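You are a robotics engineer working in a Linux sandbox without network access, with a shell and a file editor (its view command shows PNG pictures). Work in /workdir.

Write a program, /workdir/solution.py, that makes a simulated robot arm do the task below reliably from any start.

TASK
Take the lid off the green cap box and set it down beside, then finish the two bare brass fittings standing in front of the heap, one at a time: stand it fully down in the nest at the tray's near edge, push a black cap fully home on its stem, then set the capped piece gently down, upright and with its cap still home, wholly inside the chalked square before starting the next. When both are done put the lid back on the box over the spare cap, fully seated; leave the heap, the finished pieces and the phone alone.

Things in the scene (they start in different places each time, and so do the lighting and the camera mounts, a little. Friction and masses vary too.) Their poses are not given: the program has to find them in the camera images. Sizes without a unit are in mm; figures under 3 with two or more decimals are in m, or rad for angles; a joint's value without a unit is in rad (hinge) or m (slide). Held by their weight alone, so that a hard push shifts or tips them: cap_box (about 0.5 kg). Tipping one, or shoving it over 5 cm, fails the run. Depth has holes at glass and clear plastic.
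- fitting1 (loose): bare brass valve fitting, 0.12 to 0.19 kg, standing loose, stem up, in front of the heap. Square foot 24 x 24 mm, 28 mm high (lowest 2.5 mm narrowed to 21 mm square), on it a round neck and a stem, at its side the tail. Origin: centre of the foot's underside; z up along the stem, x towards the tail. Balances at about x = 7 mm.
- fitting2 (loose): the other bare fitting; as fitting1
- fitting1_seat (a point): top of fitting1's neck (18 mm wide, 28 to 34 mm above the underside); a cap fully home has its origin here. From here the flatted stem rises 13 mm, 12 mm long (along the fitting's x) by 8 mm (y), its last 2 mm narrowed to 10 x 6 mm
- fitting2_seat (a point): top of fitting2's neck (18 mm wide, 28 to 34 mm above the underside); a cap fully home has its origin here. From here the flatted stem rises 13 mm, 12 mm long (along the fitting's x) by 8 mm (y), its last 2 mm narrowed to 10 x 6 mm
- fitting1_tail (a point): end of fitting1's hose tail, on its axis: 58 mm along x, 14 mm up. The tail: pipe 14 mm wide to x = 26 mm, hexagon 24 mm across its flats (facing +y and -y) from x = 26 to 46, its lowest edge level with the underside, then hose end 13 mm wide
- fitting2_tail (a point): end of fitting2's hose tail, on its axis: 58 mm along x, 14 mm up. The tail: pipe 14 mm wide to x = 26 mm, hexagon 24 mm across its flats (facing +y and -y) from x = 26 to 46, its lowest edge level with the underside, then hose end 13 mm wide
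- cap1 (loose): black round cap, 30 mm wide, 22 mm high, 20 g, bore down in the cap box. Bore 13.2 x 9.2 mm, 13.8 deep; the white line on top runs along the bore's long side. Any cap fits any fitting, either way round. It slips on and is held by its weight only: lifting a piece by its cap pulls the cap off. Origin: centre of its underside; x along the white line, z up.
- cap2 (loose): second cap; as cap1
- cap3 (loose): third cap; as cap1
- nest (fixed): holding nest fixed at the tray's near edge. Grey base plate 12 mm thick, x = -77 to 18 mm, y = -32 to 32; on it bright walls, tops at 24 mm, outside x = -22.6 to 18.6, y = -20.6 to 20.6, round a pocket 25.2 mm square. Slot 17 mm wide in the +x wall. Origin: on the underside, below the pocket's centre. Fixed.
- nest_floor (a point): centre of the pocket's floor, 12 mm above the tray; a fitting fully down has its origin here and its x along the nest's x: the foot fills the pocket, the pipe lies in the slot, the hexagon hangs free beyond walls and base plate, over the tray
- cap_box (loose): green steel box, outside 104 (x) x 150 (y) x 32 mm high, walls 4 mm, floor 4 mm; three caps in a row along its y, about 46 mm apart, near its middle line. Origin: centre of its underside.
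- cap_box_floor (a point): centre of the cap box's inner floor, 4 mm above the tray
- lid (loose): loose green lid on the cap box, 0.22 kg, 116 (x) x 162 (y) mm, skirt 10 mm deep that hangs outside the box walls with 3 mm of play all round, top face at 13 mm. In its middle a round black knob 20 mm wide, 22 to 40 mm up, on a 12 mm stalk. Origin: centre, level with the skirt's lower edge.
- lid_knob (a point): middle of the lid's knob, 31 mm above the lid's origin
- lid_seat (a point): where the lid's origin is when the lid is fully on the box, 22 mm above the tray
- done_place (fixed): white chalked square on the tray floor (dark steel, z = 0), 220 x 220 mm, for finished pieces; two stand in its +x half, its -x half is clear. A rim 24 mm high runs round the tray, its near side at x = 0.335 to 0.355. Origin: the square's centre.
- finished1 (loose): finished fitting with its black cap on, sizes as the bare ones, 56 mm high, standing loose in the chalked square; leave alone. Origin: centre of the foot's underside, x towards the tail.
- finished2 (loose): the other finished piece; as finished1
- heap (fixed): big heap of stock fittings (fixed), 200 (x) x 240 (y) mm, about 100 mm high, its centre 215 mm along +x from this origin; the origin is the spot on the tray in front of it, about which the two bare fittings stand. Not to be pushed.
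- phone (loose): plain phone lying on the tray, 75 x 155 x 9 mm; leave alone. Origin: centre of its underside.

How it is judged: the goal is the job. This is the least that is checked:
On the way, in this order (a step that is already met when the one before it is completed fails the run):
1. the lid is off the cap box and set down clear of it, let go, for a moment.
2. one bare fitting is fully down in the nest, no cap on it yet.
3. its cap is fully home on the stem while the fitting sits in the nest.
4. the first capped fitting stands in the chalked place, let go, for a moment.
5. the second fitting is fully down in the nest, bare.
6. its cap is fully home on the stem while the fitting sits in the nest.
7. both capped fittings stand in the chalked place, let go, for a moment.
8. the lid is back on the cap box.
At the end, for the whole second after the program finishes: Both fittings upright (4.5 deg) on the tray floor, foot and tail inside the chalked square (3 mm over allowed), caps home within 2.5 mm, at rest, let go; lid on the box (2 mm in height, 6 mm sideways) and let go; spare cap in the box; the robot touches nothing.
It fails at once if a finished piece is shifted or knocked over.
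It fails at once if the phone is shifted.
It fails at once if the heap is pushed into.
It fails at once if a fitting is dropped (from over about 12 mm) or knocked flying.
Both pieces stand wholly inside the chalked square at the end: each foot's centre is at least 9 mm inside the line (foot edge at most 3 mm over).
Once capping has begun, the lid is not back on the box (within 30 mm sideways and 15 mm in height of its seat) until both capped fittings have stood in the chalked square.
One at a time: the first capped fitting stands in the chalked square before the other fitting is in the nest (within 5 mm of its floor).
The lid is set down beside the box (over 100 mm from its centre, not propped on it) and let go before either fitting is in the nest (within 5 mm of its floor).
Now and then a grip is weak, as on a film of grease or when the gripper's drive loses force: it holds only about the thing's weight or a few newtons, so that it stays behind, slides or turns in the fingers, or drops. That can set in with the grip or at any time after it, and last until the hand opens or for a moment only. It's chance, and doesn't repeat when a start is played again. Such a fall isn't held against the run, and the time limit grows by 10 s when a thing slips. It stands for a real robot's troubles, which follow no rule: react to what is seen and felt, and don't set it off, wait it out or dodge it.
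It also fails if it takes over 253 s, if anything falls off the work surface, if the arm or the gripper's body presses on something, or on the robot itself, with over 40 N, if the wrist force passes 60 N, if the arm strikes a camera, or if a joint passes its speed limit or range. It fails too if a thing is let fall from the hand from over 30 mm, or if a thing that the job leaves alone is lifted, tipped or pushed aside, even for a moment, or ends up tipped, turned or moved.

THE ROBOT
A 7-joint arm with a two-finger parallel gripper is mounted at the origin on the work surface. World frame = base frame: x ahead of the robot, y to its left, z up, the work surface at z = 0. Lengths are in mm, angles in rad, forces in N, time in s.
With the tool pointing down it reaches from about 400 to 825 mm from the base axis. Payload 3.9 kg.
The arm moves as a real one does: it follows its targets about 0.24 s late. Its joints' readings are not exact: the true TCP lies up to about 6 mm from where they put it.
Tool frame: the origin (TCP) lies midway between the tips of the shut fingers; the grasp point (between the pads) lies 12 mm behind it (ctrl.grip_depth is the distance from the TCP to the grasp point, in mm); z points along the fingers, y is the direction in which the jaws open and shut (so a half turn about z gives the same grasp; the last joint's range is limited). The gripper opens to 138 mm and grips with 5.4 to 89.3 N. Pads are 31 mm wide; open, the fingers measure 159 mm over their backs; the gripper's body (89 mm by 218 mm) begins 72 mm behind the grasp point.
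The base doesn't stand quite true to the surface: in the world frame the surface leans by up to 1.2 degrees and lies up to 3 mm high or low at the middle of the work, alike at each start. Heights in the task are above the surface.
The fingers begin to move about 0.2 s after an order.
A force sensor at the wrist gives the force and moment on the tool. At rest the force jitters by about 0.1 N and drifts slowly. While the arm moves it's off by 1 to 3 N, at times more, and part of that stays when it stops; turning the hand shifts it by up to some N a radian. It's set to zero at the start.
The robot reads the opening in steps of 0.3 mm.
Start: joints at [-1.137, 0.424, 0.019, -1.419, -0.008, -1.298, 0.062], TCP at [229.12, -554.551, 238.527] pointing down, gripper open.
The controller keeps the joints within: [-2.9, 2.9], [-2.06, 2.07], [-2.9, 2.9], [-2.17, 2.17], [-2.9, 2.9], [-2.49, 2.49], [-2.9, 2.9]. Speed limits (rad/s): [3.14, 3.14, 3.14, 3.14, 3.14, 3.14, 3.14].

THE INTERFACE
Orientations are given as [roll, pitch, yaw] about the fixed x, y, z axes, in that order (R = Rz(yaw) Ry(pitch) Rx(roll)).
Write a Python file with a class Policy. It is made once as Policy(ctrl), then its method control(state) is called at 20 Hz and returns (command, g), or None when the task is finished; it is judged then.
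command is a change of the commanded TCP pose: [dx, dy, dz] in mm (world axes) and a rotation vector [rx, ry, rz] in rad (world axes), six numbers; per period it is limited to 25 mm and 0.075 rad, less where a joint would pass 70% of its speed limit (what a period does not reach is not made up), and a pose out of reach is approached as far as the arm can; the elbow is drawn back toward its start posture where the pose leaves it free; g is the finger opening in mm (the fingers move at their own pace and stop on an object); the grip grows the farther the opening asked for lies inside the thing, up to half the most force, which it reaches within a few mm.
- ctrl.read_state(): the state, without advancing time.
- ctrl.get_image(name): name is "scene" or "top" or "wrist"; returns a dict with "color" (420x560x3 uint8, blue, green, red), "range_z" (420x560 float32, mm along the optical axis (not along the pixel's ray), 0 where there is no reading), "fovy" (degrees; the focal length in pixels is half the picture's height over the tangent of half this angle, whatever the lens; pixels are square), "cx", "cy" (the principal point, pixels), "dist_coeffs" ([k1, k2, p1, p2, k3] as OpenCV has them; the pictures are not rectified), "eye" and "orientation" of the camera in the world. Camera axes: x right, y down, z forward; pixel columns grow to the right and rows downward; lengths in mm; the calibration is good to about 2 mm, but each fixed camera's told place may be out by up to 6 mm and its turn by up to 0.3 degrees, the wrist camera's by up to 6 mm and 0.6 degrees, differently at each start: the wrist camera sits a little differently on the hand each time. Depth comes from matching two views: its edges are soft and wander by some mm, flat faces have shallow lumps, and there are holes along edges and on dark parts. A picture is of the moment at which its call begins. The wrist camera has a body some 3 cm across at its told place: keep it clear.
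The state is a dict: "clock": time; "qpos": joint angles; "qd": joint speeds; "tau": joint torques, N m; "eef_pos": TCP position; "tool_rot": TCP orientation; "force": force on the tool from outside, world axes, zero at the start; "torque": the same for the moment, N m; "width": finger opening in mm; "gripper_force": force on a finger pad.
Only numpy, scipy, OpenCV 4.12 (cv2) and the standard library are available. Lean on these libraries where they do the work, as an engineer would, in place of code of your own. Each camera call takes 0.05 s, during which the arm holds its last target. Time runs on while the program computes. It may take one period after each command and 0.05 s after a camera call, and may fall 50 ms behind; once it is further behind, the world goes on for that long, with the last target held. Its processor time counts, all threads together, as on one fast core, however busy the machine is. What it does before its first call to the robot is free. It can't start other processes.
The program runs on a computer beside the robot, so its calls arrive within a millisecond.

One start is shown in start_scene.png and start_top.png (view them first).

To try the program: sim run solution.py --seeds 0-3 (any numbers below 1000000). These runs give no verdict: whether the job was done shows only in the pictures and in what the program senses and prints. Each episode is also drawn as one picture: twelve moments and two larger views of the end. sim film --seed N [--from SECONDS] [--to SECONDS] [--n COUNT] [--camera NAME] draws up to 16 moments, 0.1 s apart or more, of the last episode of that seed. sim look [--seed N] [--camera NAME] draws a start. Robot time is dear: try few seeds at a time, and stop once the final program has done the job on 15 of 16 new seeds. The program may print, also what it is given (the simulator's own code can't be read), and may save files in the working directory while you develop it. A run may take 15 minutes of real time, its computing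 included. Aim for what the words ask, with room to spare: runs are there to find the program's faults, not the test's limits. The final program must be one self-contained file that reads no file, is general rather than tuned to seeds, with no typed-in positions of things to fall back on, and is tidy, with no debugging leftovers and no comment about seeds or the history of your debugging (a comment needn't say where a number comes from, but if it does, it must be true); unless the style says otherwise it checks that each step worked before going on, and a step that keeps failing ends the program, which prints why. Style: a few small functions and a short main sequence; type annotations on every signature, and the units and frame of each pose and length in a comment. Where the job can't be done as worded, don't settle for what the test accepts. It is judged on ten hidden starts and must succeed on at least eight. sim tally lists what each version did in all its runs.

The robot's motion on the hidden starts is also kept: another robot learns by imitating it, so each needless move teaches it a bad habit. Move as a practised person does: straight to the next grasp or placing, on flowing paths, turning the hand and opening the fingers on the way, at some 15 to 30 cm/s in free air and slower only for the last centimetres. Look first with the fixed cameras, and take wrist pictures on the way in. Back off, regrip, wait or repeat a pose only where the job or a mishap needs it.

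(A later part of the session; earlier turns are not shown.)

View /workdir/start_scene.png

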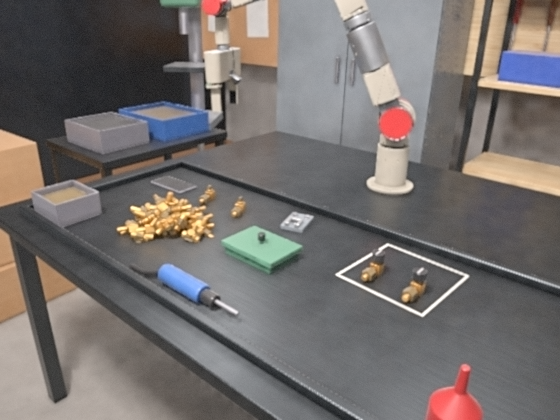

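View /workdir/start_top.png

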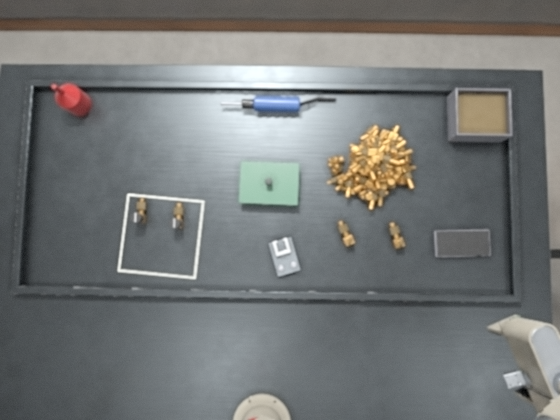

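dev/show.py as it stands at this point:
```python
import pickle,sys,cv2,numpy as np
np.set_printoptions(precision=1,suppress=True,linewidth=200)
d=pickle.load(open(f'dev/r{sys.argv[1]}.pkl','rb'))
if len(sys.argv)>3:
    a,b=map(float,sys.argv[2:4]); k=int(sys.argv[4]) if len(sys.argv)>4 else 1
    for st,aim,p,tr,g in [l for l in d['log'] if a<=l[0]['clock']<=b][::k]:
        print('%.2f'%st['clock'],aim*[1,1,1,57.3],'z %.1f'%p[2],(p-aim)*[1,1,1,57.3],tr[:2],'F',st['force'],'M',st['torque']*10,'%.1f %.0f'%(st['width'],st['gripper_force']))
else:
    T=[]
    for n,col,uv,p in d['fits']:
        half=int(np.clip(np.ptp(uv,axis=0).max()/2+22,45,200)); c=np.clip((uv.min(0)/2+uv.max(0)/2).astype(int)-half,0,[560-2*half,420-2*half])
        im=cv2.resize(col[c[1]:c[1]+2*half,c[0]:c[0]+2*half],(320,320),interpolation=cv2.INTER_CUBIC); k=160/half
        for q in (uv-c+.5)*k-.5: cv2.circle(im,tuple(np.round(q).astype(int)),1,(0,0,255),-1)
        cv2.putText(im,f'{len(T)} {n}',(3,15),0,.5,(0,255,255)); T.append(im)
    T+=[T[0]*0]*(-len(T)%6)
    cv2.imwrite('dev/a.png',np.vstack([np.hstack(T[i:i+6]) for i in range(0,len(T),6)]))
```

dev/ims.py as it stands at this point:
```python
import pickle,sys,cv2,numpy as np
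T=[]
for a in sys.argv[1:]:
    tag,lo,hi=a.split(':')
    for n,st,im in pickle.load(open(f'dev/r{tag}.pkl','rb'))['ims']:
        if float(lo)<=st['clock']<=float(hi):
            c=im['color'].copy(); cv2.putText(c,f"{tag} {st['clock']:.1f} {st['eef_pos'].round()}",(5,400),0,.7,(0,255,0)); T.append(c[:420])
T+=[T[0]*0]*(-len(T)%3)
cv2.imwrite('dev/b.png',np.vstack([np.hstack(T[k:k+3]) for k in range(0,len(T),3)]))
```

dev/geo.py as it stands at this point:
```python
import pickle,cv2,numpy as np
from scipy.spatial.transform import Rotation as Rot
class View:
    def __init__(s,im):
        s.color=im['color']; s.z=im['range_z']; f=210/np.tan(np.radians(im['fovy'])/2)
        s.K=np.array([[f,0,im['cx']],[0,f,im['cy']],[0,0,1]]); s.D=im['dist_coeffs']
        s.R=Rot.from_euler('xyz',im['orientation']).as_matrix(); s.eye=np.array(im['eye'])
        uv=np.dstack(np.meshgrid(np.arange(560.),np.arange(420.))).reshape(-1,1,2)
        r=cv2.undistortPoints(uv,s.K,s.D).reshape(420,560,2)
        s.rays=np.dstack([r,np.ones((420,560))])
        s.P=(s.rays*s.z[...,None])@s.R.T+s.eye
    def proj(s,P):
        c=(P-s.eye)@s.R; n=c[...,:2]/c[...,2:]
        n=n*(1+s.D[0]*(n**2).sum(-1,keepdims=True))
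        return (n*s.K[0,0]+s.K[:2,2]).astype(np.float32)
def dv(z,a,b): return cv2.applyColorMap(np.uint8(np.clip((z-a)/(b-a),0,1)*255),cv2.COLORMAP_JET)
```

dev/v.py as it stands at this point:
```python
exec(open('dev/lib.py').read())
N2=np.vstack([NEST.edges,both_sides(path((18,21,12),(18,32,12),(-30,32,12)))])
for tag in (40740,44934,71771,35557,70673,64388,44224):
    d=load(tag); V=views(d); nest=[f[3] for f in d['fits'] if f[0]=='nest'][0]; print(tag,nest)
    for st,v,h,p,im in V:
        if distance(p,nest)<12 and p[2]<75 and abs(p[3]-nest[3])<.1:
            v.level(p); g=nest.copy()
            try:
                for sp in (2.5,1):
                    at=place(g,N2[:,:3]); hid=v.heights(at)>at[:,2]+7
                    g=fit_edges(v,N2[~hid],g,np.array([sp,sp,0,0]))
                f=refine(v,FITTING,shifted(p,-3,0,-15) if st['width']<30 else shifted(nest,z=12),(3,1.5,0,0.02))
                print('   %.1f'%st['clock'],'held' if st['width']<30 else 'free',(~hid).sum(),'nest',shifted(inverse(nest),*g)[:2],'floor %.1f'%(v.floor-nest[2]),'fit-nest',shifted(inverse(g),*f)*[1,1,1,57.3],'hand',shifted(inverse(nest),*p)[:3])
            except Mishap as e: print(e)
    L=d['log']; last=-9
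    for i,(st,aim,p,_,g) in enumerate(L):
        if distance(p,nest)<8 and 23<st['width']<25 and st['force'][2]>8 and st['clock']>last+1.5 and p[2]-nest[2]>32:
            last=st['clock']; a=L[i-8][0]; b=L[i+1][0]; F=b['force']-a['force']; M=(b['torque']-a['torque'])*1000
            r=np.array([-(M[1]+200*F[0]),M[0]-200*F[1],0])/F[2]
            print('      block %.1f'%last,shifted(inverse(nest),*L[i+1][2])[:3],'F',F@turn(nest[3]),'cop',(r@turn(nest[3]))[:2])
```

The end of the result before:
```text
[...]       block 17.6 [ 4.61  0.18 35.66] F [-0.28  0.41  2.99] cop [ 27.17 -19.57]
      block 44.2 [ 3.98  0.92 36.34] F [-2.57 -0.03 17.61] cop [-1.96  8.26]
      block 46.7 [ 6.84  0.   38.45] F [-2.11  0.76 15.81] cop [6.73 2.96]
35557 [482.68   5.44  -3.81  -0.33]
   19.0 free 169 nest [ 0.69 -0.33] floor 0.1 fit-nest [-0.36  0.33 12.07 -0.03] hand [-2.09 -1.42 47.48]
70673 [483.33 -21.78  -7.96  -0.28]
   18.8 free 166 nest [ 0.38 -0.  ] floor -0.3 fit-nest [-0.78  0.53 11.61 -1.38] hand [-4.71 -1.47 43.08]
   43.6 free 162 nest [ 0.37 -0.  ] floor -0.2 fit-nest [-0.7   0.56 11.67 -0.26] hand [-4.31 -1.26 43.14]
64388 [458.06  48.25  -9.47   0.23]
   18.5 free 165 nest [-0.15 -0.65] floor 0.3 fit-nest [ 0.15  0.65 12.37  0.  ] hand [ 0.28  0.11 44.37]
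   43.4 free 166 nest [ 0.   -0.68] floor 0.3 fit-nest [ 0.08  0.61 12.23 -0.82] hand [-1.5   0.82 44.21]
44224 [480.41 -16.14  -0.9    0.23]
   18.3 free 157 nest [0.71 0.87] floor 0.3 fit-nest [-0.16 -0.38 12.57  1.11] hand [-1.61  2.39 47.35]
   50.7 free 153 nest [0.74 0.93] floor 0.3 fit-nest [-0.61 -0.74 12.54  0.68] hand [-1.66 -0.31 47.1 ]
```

```bash
cd /workdir; python3 dev/show.py 35557 29.3 35 3; python3 dev/ims.py 35557:29.5:44.5; echo; python3 dev/show.py 44224 28.3 33 4;  python3 dev/show.py 44224 41 43 3; python3 dev/show.py 44224 49.5 50.5 2; python3 dev/show.py 64388 61.2 63 3; sim film --seed 9 --from 28 --to 44 --n 16 --camera wrist
```

View /workdir/dev/b.png

```text
29.33 [518.7  -6.8  13.2 -18.8] z 13.1 [-0.9 -0.  -0.2  0. ] [0. 0.] F [ 0.8  0.1 -0.1] M [ 0.9 -0.  -0. ] 23.7 45
29.48 [518.7  -6.8  14.8 -18.8] z 13.0 [-0.8 -0.  -1.8  0. ] [0. 0.] F [1.  0.3 2.9] M [0.9 0.1 0. ] 23.7 45
29.63 [518.7  -6.8  19.9 -18.8] z 12.6 [-0.7  0.  -7.3 -0. ] [0. 0.] F [ 0.6  0.1 -0.4] M [ 0.2 -0.3 -0. ] 24.0 4
29.78 [518.7  -6.8  26.4 -18.8] z 13.4 [ -2.3   0.2 -13.1  -0. ] [0. 0.] F [ 0.9 -0.2 -1.1] M [ 0.9 -0.3 -0.1] 24.0 4
29.93 [518.7  -6.8  32.8 -18.8] z 17.4 [ -2.4   0.2 -15.4  -0.1] [0. 0.] F [ 0.6 -0.2 -1.3] M [ 0.8 -0.   0.1] 24.0 4
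30.13 [518.7  -6.8  17.  -18.8] z 27.4 [-0.6 -0.3 10.4 -0. ] [0. 0.] F [-0.3 -0.3  0.4] M [0.  0.3 0.1] 24.0 4
30.28 [518.7  -6.8  14.5 -18.8] z 26.7 [ 0.1 -0.2 12.2  0.1] [0. 0.] F [0.1 0.1 0.2] M [-0.3  0.3  0.2] 24.0 4
30.43 [518.7  -6.8  13.  -18.8] z 21.7 [ 2.8 -0.4  8.7  0. ] [0. 0.] F [ 0.5 -1.  -1. ] M [-1.6  0.9  0.2] 24.0 4
30.58 [518.7  -6.8  11.5 -18.8] z 17.4 [ 2.9 -0.6  5.9 -0. ] [0. 0.] F [ 0.5 -0.9 -0.2] M [-1.9  0.3  0.3] 24.0 4
30.73 [518.7  -6.8  10.  -18.8] z 14.0 [ 1.3 -0.1  4.   0. ] [0. 0.] F [ 0.5 -0.5 -0.1] M [-1.4  0.4  0.3] 24.0 4
30.88 [518.7  -6.8   8.5 -18.8] z 11.7 [0.6 0.2 3.2 0. ] [0. 0.] F [ 0.4 -0.7 -0.3] M [-1.2  0.3  0.3] 24.0 4
31.03 [518.7  -6.8   9.9 -18.8] z 9.9 [0.3 0.2 0.  0. ] [0. 0.] F [ 0.1 -0.6 -0.5] M [-0.9  0.3  0.1] 24.0 4
31.18 [518.7  -6.8   9.9 -18.8] z 8.8 [ 0.1  0.3 -1.1  0. ] [0. 0.] F [ 0.7 -0.6 -0.9] M [-0.5 -0.3  0.2] 24.0 4
31.33 [518.7  -6.8  10.  -18.8] z 8.9 [-0.1  0.5 -1.1  0. ] [0. 0.] F [ 0.5 -0.2 -0.6] M [ 0.4  0.  -0. ] 39.5 0
31.48 [518.7  -6.8  14.7 -18.8] z 9.1 [-0.6  0.2 -5.7  0. ] [0. 0.] F [ 0.5 -0.2 -0.9] M [ 0.2 -0.1  0.1] 45.6 0
31.63 [518.7  -6.8  30.  -18.8] z 9.1 [ -2.4  -0.  -20.9   0. ] [0. 0.] F [ 0.3 -0.2 -0.4] M [ 0.3 -0.1  0. ] 45.9 0
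31.78 [518.7  -6.8  49.9 -18.8] z 14.8 [ -4.3  -0.1 -35.1   0. ] [0. 0.] F [-0.2  0.1 -1.6] M [0.3 0.2 0.1] 45.9 0
31.93 [518.7  -6.8  70.  -18.8] z 32.6 [ -1.2  -0.1 -37.3   0. ] [0. 0.] F [ 0.6 -0.6 -0.9] M [ 0.2 -0.1 -0.1] 45.9 0
32.08 [518.   -6.6  90.  -18.8] z 52.9 [  0.6  -0.2 -37.1  -0. ] [0. 0.] F [ 0.4 -0.6 -1.1] M [0.2 0.  0.1] 45.9 0
32.23 [499.8  -0.6 109.8 -18.8] z 73.1 [ 19.   -6.2 -36.7  -0. ] [0. 0.] F [ 1.  -0.8 -1.1] M [ 0.2 -0.4 -0. ] 45.9 0
32.38 [467.4  10.1 122.5 -18.8] z 93.9 [ 45.4 -14.9 -28.6   0. ] [0. 0.] F [-0.  -0.7 -2.1] M [-0.2  0.2 -0. ] 62.7 0
32.53 [457.9  13.3 125.  -18.8] z 114.6 [ 38.5  -9.9 -10.4   0.1] [0. 0.] F [-1.2 -0.2 -1. ] M [0.5 0.1 0.1] 101.2 0
32.68 [457.9  13.3 125.  -18.8] z 124.5 [15.4 -2.5 -0.5  0.2] [0. 0.] F [ 1.   0.  -0.3] M [ 0.6 -0.2  0. ] 109.7 0
32.96 [459.8  12.6 123.4 -18.9] z 125.4 [-0.7  2.4  2.   0.4] [0. 0.] F [-0.3 -0.5 -0.3] M [0.4 0.3 0.1] 109.9 0
33.11 [478.3   6.  108.5 -20.2] z 125.0 [-19.4   5.7  16.5   1.3] [0. 0.] F [ 0.3  0.  -0.8] M [0.6 0.2 0. ] 109.9 0
33.26 [506.1  -3.8  86.2 -22.2] z 118.4 [-44.3  13.   32.3   2.7] [0. 0.] F [-1.4 -0.8 -0.8] M [0.4 1.8 0. ] 80.6 0
33.41 [517.7  -7.9  76.8 -23.1] z 102.7 [-34.3  14.7  26.    2.6] [0. 0.] F [ 0.8  0.3 -1.1] M [ 0.6 -0.2  0.2] 49.0 0
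33.61 [519.4  -7.4  75.9 -21.3] z 83.3 [-11.    1.5   7.4  -1.3] [0. 0.] F [-0.1 -0.1 -1.4] M [ 0.3 -0.6 -0.1] 46.2 0
33.76 [520.7  -6.6  69.5 -19.5] z 78.5 [-5.4 -1.2  8.9 -3.2] [0. 0.] F [ 1.3  0.7 -0.6] M [ 0.6 -0.5  0.2] 45.9 0
33.91 [520.7  -6.6  55.5 -19.5] z 74.6 [-1.9 -2.5 19.1 -1.7] [0. 0.] F [ 0.9 -1.3 -0.7] M [-1.1 -0.1  0.1] 45.9 0
34.06 [520.7  -6.6  39.8 -19.5] z 66.9 [ 2.  -0.7 27.1 -0.6] [0. 0.] F [ 0.4 -0.1 -0.7] M [0.2 0.  0.1] 45.9 0
34.21 [520.7  -6.6  24.2 -19.5] z 53.9 [ 4.3 -0.1 29.7 -0.2] [0. 0.] F [ 0.6 -0.1 -1. ] M [ 0.5  0.  -0. ] 45.9 0
34.36 [520.7  -6.6  12.2 -19.5] z 37.7 [ 1.9 -0.3 25.5 -0. ] [0. 0.] F [ 0.8 -0.4 -1.4] M [ 0.3 -0.2  0. ] 45.9 0
34.51 [520.7  -6.6   8.5 -19.5] z 23.0 [ 0.9 -0.4 14.5  0.1] [0. 0.] F [ 0.8 -0.9 -0.8] M [ 0.3 -0.1  0. ] 45.9 0
34.66 [520.7  -6.6   8.4 -19.5] z 13.5 [0.3 0.1 5.1 0.1] [0. 0.] F [ 0.6 -0.7 -1. ] M [ 0.2 -0.1  0. ] 45.9 0
34.81 [520.7  -6.6   8.4 -19.5] z 9.9 [0.3 0.5 1.5 0.1] [0. 0.] F [ 0.5  0.2 -1.3] M [ 0.2 -0.2  0. ] 45.9 0
34.96 [520.7  -6.6   8.4 -19.5] z 8.8 [0.3 0.8 0.4 0.1] [0. 0.] F [ 0.7 -0.3 -0.9] M [ 0.4 -0.1  0. ] 45.9 0

28.32 [517.4  -7.5  16.8  13.1] z 15.9 [-0.   0.1 -0.9 -0.1] [0. 0.] F [-0.6  0.7  3.2] M [ 1.1  1.5 -0.1] 23.7 45
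28.52 [517.4  -7.5  22.6  13.1] z 14.9 [ 0.3  0.1 -7.7 -0.1] [0. 0.] F [-0.5  0.6 -0.3] M [ 1.3  0.  -0.1] 23.7 39
28.73 [517.4  -7.5  31.2  13.1] z 17.6 [ -0.8  -0.2 -13.6  -0. ] [0. 0.] F [-0.3  0.5 -2.5] M [ 1.2 -0.2 -0. ] 23.7 39
28.98 [517.2  -6.1  38.1  13.1] z 28.0 [ -2.1  -1.5 -10.1   0. ] [0. 0.] F [ 1.5  0.7 -3. ] M [ 1.6 -4.7  0.1] 23.7 45
29.18 [513.8  20.4  38.2  12.3] z 34.8 [  0.6 -27.6  -3.5   0.6] [0. 0.] F [-0.5 -0.2 -3. ] M [ 0.2 -0.4 -0. ] 23.7 45
29.38 [507.3  72.   35.4  10.8] z 38.3 [  8.6 -61.8   2.9   1.5] [0. 0.] F [ 0.8 -1.2 -2. ] M [-0.7 -1.2  0.1] 23.7 45
29.57 [500.5 125.   32.4   9.3] z 39.1 [ 14.  -70.9   6.7   1.9] [0. 0.] F [ 0.1 -1.2 -3. ] M [ 0.3 -0.9  0. ] 23.7 45
29.77 [493.7 178.1  29.5   7.8] z 38.9 [ 13.5 -72.4   9.4   2. ] [0. 0.] F [ 0.6  0.4 -1.6] M [ 0.6 -1.  -0.1] 23.7 45
29.98 [486.9 231.1  26.6   6.3] z 35.1 [  9.1 -74.1   8.5   2. ] [0. 0.] F [ 0.2  1.2 -2.3] M [ 0.4 -0.3  0. ] 23.7 45
30.18 [480.1 284.1  23.6   4.8] z 32.5 [ 11.9 -73.2   8.9   2. ] [0. 0.] F [ 1.2  1.1 -1.9] M [ 0.6 -0.4 -0.2] 23.7 45
30.38 [473.5 335.7  20.8   3.3] z 29.6 [ 11.5 -71.9   8.8   2. ] [0. 0.] F [ 1.2 -1.  -4. ] M [ 0.4 -0.4  0. ] 23.7 45
30.57 [470.1 362.2  19.3   2.5] z 26.8 [  8.  -46.3   7.5   1.3] [0. 0.] F [-0.3  0.3 -2.8] M [ 1.1 -0.4  0. ] 23.7 45
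30.82 [470.  363.6  13.2   2.5] z 24.0 [-2.2 -2.4 10.8  0.9] [0. 0.] F [-1.9  4.3 -2.1] M [ 4.7  2.6 -0.1] 23.7 45
31.02 [470.  363.6   7.1   2.5] z 17.0 [ 0.4 -3.2  9.9 -0. ] [0. 0.] F [-0.6  0.8 -2.9] M [ 0.3  0.  -0.1] 23.7 45
31.23 [470.  363.6   7.1   2.5] z 10.0 [ 1.7 -1.1  2.9 -0.1] [0. 0.] F [-0.7  1.3 -3.2] M [ 1.  -0.1 -0. ] 23.7 45
31.43 [470.  363.6   5.1   2.5] z 8.6 [2.1 0.9 3.6 0. ] [0. 0.] F [-1.   0.1 -1.9] M [ 0.1 -0.   0.2] 23.7 45
31.62 [470.  363.6   5.5   2.5] z 8.2 [2.3 1.4 2.7 0.1] [0. 0.] F [0.1 0.5 4.5] M [ 0.2  1.3 -0. ] 23.7 45
31.82 [470.  363.6   7.1   2.5] z 7.8 [2.4 1.4 0.7 0. ] [0. 0.] F [0.3 0.7 9.9] M [ 0.9  2.7 -0.1] 23.7 45
32.02 [470.  363.6   9.    2.5] z 7.7 [ 2.5  1.3 -1.3  0. ] [0. 0.] F [ 0.5  0.9 11.1] M [ 1.1  3.1 -0.2] 23.7 45
32.23 [470.  363.6  11.    2.5] z 7.5 [ 2.5  1.1 -3.4 -0.2] [0. 0.] F [ 0.8  1.  12.1] M [ 1.3  2.8 -0.2] 23.7 45
32.42 [470.  363.6   8.    2.5] z 7.9 [ 2.4  1.2 -0.1 -0.2] [0. 0.] F [0.6 0.5 7. ] M [0.6 1.4 0.1] 23.7 45
32.62 [470.  363.6   8.9   2.5] z 7.8 [ 2.4  1.2 -1.1 -0.2] [0. 0.] F [0.6 0.7 8.6] M [ 0.8  1.9 -0.1] 23.7 45
32.83 [470.  363.6  11.2   2.5] z 5.1 [-1.6 -1.1 -6.  -0.1] [0. 0.] F [ 0.3 -0.2 -2.4] M [ 0.4 -0.1 -0. ] 45.1 0
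41.00 [ 503.8 -347.6   13.8   29.2] z 17.5 [-0.1 -0.3  3.7  0. ] [0. 0.] F [-0.7  0.2 -1.1] M [ 0.5  0.  -0. ] 45.9 0
41.15 [ 503.8 -347.6   13.8   29.2] z 14.7 [-0.4  0.3  0.8  0.1] [0. 0.] F [-0.3  0.2 -0.6] M [ 0.5 -0.  -0. ] 45.9 0
41.30 [ 503.8 -347.6   13.8   29.2] z 13.3 [-1.5  1.  -0.5  0.1] [0. 0.] F [-0.4  0.3 -1.1] M [ 0.4 -0.  -0.1] 40.0 0
41.45 [ 503.8 -347.6   14.2   29.2] z 12.8 [-1.7  1.2 -1.4  0. ] [0. 0.] F [-0.4  0.2  2.4] M [ 0.2 -0.   0. ] 23.7 45
41.60 [ 503.8 -347.6   18.2   29.2] z 12.8 [-1.7  1.2 -5.3  0. ] [0. 0.] F [-0.6  0.2 -0.9] M [0.4 0.4 0.1] 24.0 11
41.75 [ 503.8 -347.6   26.9   29.2] z 14.0 [ -1.2   1.4 -12.9   0. ] [0. 0.] F [-1.   0.2 -1.4] M [0.3 0.3 0. ] 24.0 4
41.90 [ 503.8 -347.6   36.7   29.2] z 16.0 [ -0.2   2.  -20.7   0.1] [0. 0.] F [-0.2 -0.1 -1.9] M [-0.   0.1 -0.1] 24.0 4
42.10 [ 503.8 -347.6   18.1   29.2] z 28.3 [ 3.1  3.9 10.2  0.4] [0. 0.] F [-0.7  0.4  0.6] M [0.6 0.2 0.1] 21.9 0
42.25 [ 503.8 -347.6   28.4   29.2] z 28.6 [3.8 3.9 0.1 0.4] [0. 0.] F [-1.1  1.5  6.3] M [ 2.7  2.3 -0.2] 17.9 5
42.40 [ 503.8 -347.6   28.4   29.2] z 28.4 [ 4.1  3.4 -0.1  0.4] [0. 0.] F [-0.1  0.4  2. ] M [ 0.6  0.2 -0. ] 23.7 2
42.55 [ 503.8 -347.6   30.7   29.2] z 28.6 [ 1.8  2.  -2.   0.2] [0. 0.] F [-0.4  0.7 -1.1] M [ 0.5  0.1 -0.1] 44.6 0
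42.70 [ 503.8 -347.6   42.8   29.2] z 29.5 [ -0.3  -0.6 -13.2  -0.1] [0. 0.] F [-0.2  0.4 -1.1] M [ 0.3 -0.1 -0.2] 45.9 0
42.85 [ 503.8 -347.6   62.4   29.2] z 31.5 [ -3.4  -2.5 -30.9  -0.4] [0. 0.] F [-0.  -0.2 -2.3] M [-0.5  0.5 -0.1] 45.9 0
43.00 [ 503.8 -347.6   82.8   29.2] z 45.3 [ -1.8  -0.3 -37.5  -0.1] [0. 0.] F [-0.9  1.  -0.9] M [ 0.6 -0.2 -0.1] 45.9 0
49.52 [483.6 -15.4  25.2  13.1] z 29.2 [0.1 0.3 4.  0. ] [0. 0.] F [-0.7  0.5 -2.5] M [0.4 0.1 0. ] 23.7 45
49.62 [483.6 -15.4  24.2  13.1] z 27.5 [-0.1  0.1  3.3  0. ] [0. 0.] F [-0.3  0.8 -2.6] M [1.  0.3 0. ] 23.7 45
49.73 [483.6 -15.4  23.2  13.1] z 26.2 [-0.1  0.1  3.  -0. ] [0. 0.] F [-0.7  0.8 -2.4] M [1.9 0.4 0. ] 23.7 45
49.83 [483.6 -15.4  25.7  13.1] z 25.6 [-0.1  0.1 -0.1  0. ] [0. 0.] F [-0.3  1.1  2.5] M [2.1 0.5 0.1] 23.7 45
49.92 [483.6 -15.4  26.3  13.1] z 25.6 [-0.1  0.1 -0.7  0. ] [0. 0.] F [-1.7  1.6 10. ] M [ 3.2  3.4 -0.1] 23.7 45
50.02 [483.6 -15.4  26.6  13.1] z 25.6 [-0.1  0.1 -1.   0. ] [0. 0.] F [-1.4  1.6  8.9] M [ 3.3  2.4 -0.1] 23.7 45
50.12 [483.6 -15.4  26.8  13.1] z 25.6 [ 2.1 -3.9 -1.2 -0. ] [0. 0.] F [ 0.6 -0.3  4.2] M [-7.2 -2.3 -0.2] 39.3 5
50.23 [483.6 -15.4  29.5  13.1] z 24.9 [-1.2 -0.3 -4.6 -0.6] [0. 0.] F [-0.2  3.  -1.7] M [3.2 0.4 0. ] 45.1 0
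50.33 [483.6 -15.4  37.8  13.1] z 25.2 [ -0.7   3.2 -12.6   0.1] [0. 0.] F [-0.5  0.8 -1.4] M [0.9 0.  0. ] 45.9 0
50.42 [483.6 -15.4  50.4  13.1] z 25.6 [ -1.5   3.9 -24.8   0.3] [0. 0.] F [ 0.1  0.7 -1.5] M [ 0.5 -0.1  0. ] 45.9 0
61.23 [ 700.9 -199.1   12.7   -3.6] z 11.0 [ 0.4  1.3 -1.7  0.1] [0. 0.] F [0.8 0.5 1. ] M [1.7 0.2 0. ] 19.1 45
61.38 [ 700.9 -199.1   21.5   -3.6] z 10.8 [  0.4   1.3 -10.7   0.1] [0. 0.] F [1.  0.9 1. ] M [ 2.5 -0.2  0. ] 19.6 17
61.52 [ 700.9 -199.1   35.6   -3.6] z 10.7 [  0.2   0.6 -24.9   0. ] [0. 0.] F [1.2 0.8 0.9] M [ 2.1 -0.3 -0.1] 19.6 17
61.67 [ 700.9 -199.1   49.8   -3.6] z 16.9 [ -5.6   0.9 -32.9  -0. ] [0. 0.] F [ 0.3 -0.3 -3.3] M [ 0.4  0.1 -0.1] 19.4 17
61.88 [ 700.9 -199.1   40.3   -3.6] z 40.3 [-2.3  0.2  0.   0. ] [0. 0.] F [ 0.3 -0.3 -0.9] M [ 0.6 -0.1 -0.2] 13.8 0
62.02 [ 700.9 -199.1   40.3   -3.6] z 43.5 [ 0.9 -0.5  3.2 -0. ] [0. 0.] F [ 0.7  0.  -3.7] M [ 0.4 -0.2 -0.1] 13.0 0
62.17 [ 700.9 -199.1   40.3   -3.6] z 43.8 [ 3.  -0.8  3.5 -0. ] [0. 0.] F [ 3.  -0.3 -2.1] M [ 0.2 -1.2 -0.1] 29.8 0
62.33 [ 700.9 -199.1   42.6   -3.6] z 43.8 [ 1.  -0.3  1.2 -0. ] [0. 0.] F [ 0.5  0.3 -2.7] M [ 0.5  0.1 -0.1] 41.6 0
62.48 [ 700.9 -199.1   55.    -3.6] z 43.9 [  2.7  -0.7 -11.1  -0. ] [0. 0.] F [ 1.1 -0.2 -1.7] M [ 0.4  0.  -0. ] 42.1 0
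62.62 [ 700.9 -199.1   75.1   -3.6] z 44.0 [  0.3   0.  -31.1   0. ] [0. 0.] F [ 1.4  0.3 -1.9] M [ 0.4  0.2 -0.1] 42.1 0
62.77 [ 700.9 -199.1   95.3   -3.6] z 53.7 [ -5.7   1.6 -41.6   0. ] [0. 0.] F [-0.2 -0.7 -1.9] M [ 0.7  1.  -0.1] 42.1 0
62.92 [ 687.1 -198.2  115.2   -3.6] z 76.5 [ 14.1  -1.  -38.7   0. ] [0. 0.] F [ 1.6 -1.2 -1.4] M [ 0.2 -1.1 -0. ] 42.1 0
picture: /workdir/pics/part_0_9.png
```

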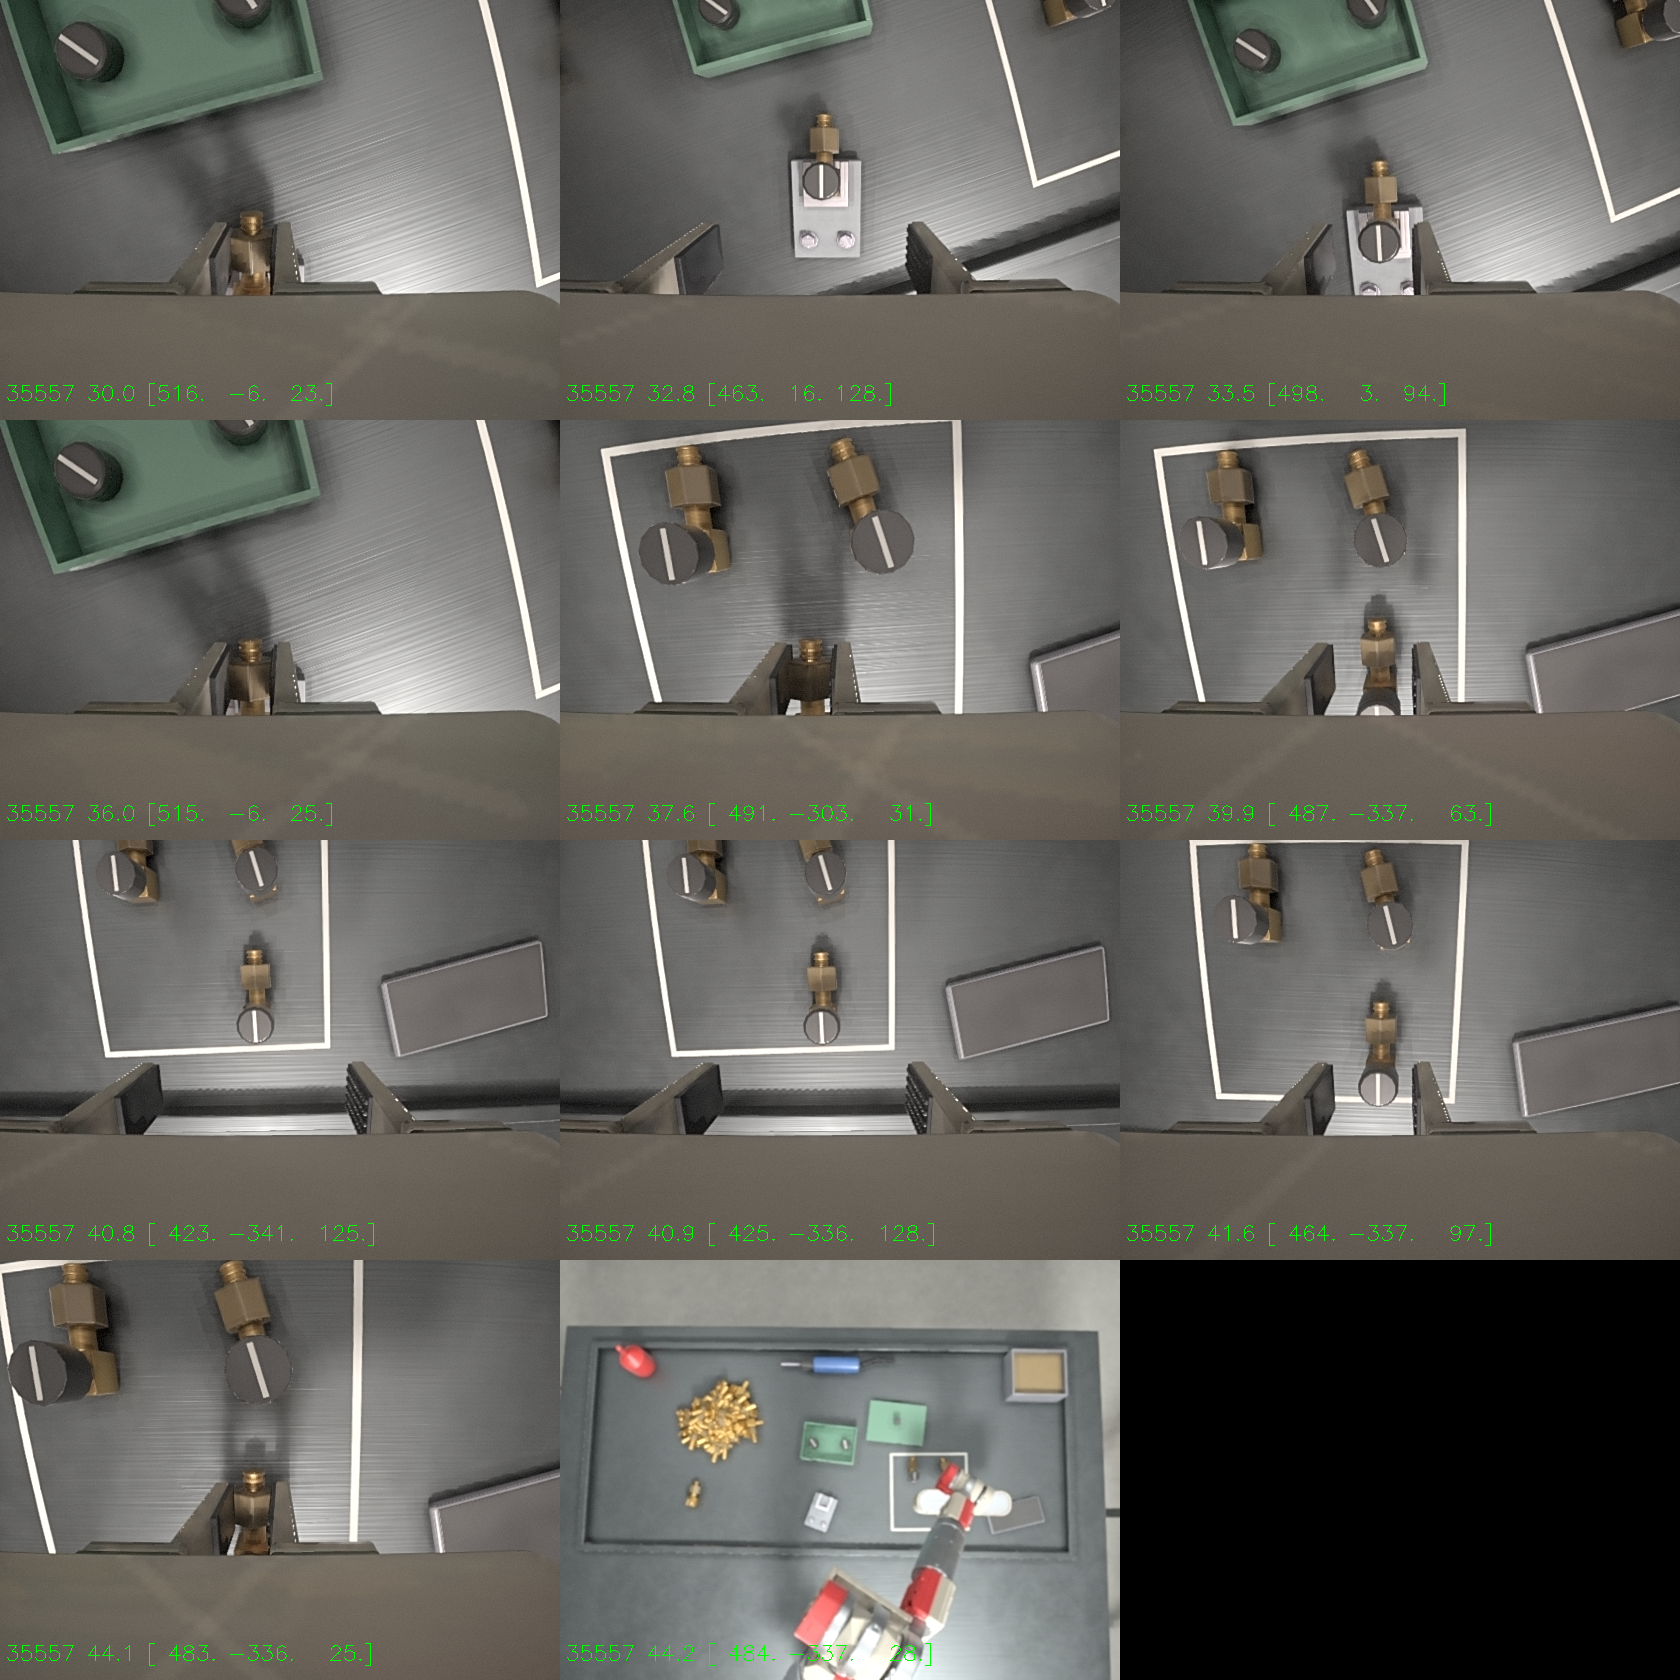

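```bash
cd /workdir; cat > dev/v.py <<'E'
exec(open('dev/lib.py').read())
from geo import dv
T=[]
for tag in (32353,40740):
    im=load(tag)['ims'][0][2]; tr=find_tray(im); v=View(im,within(tr,camera_of(im)))
    h=cv2.blur(np.nan_to_num(v.heights(MAP + [0, 0, 12])), (3, 3)); c=dv(h,-10,40); c[(h>12)&(h<14)]=255; T.append(np.hstack([c[::-1,::-1],v.sample(v.color,MAP)[::-1,::-1]]))
    def find_park(h,b,s): print(b,s); return b
    survey(v)
cv2.imwrite('dev/a.png',cv2.resize(np.vstack(T),None,fx=1.8,fy=1.8))
E
python3 dev/v.py
```

View /workdir/dev/a.png

```text
[633.75  27.28   0.    -0.02] [ 522.5  -300.      0.      0.09]
[632.21  30.78   0.    -0.13] [ 505. -310.    0.    0.]
```

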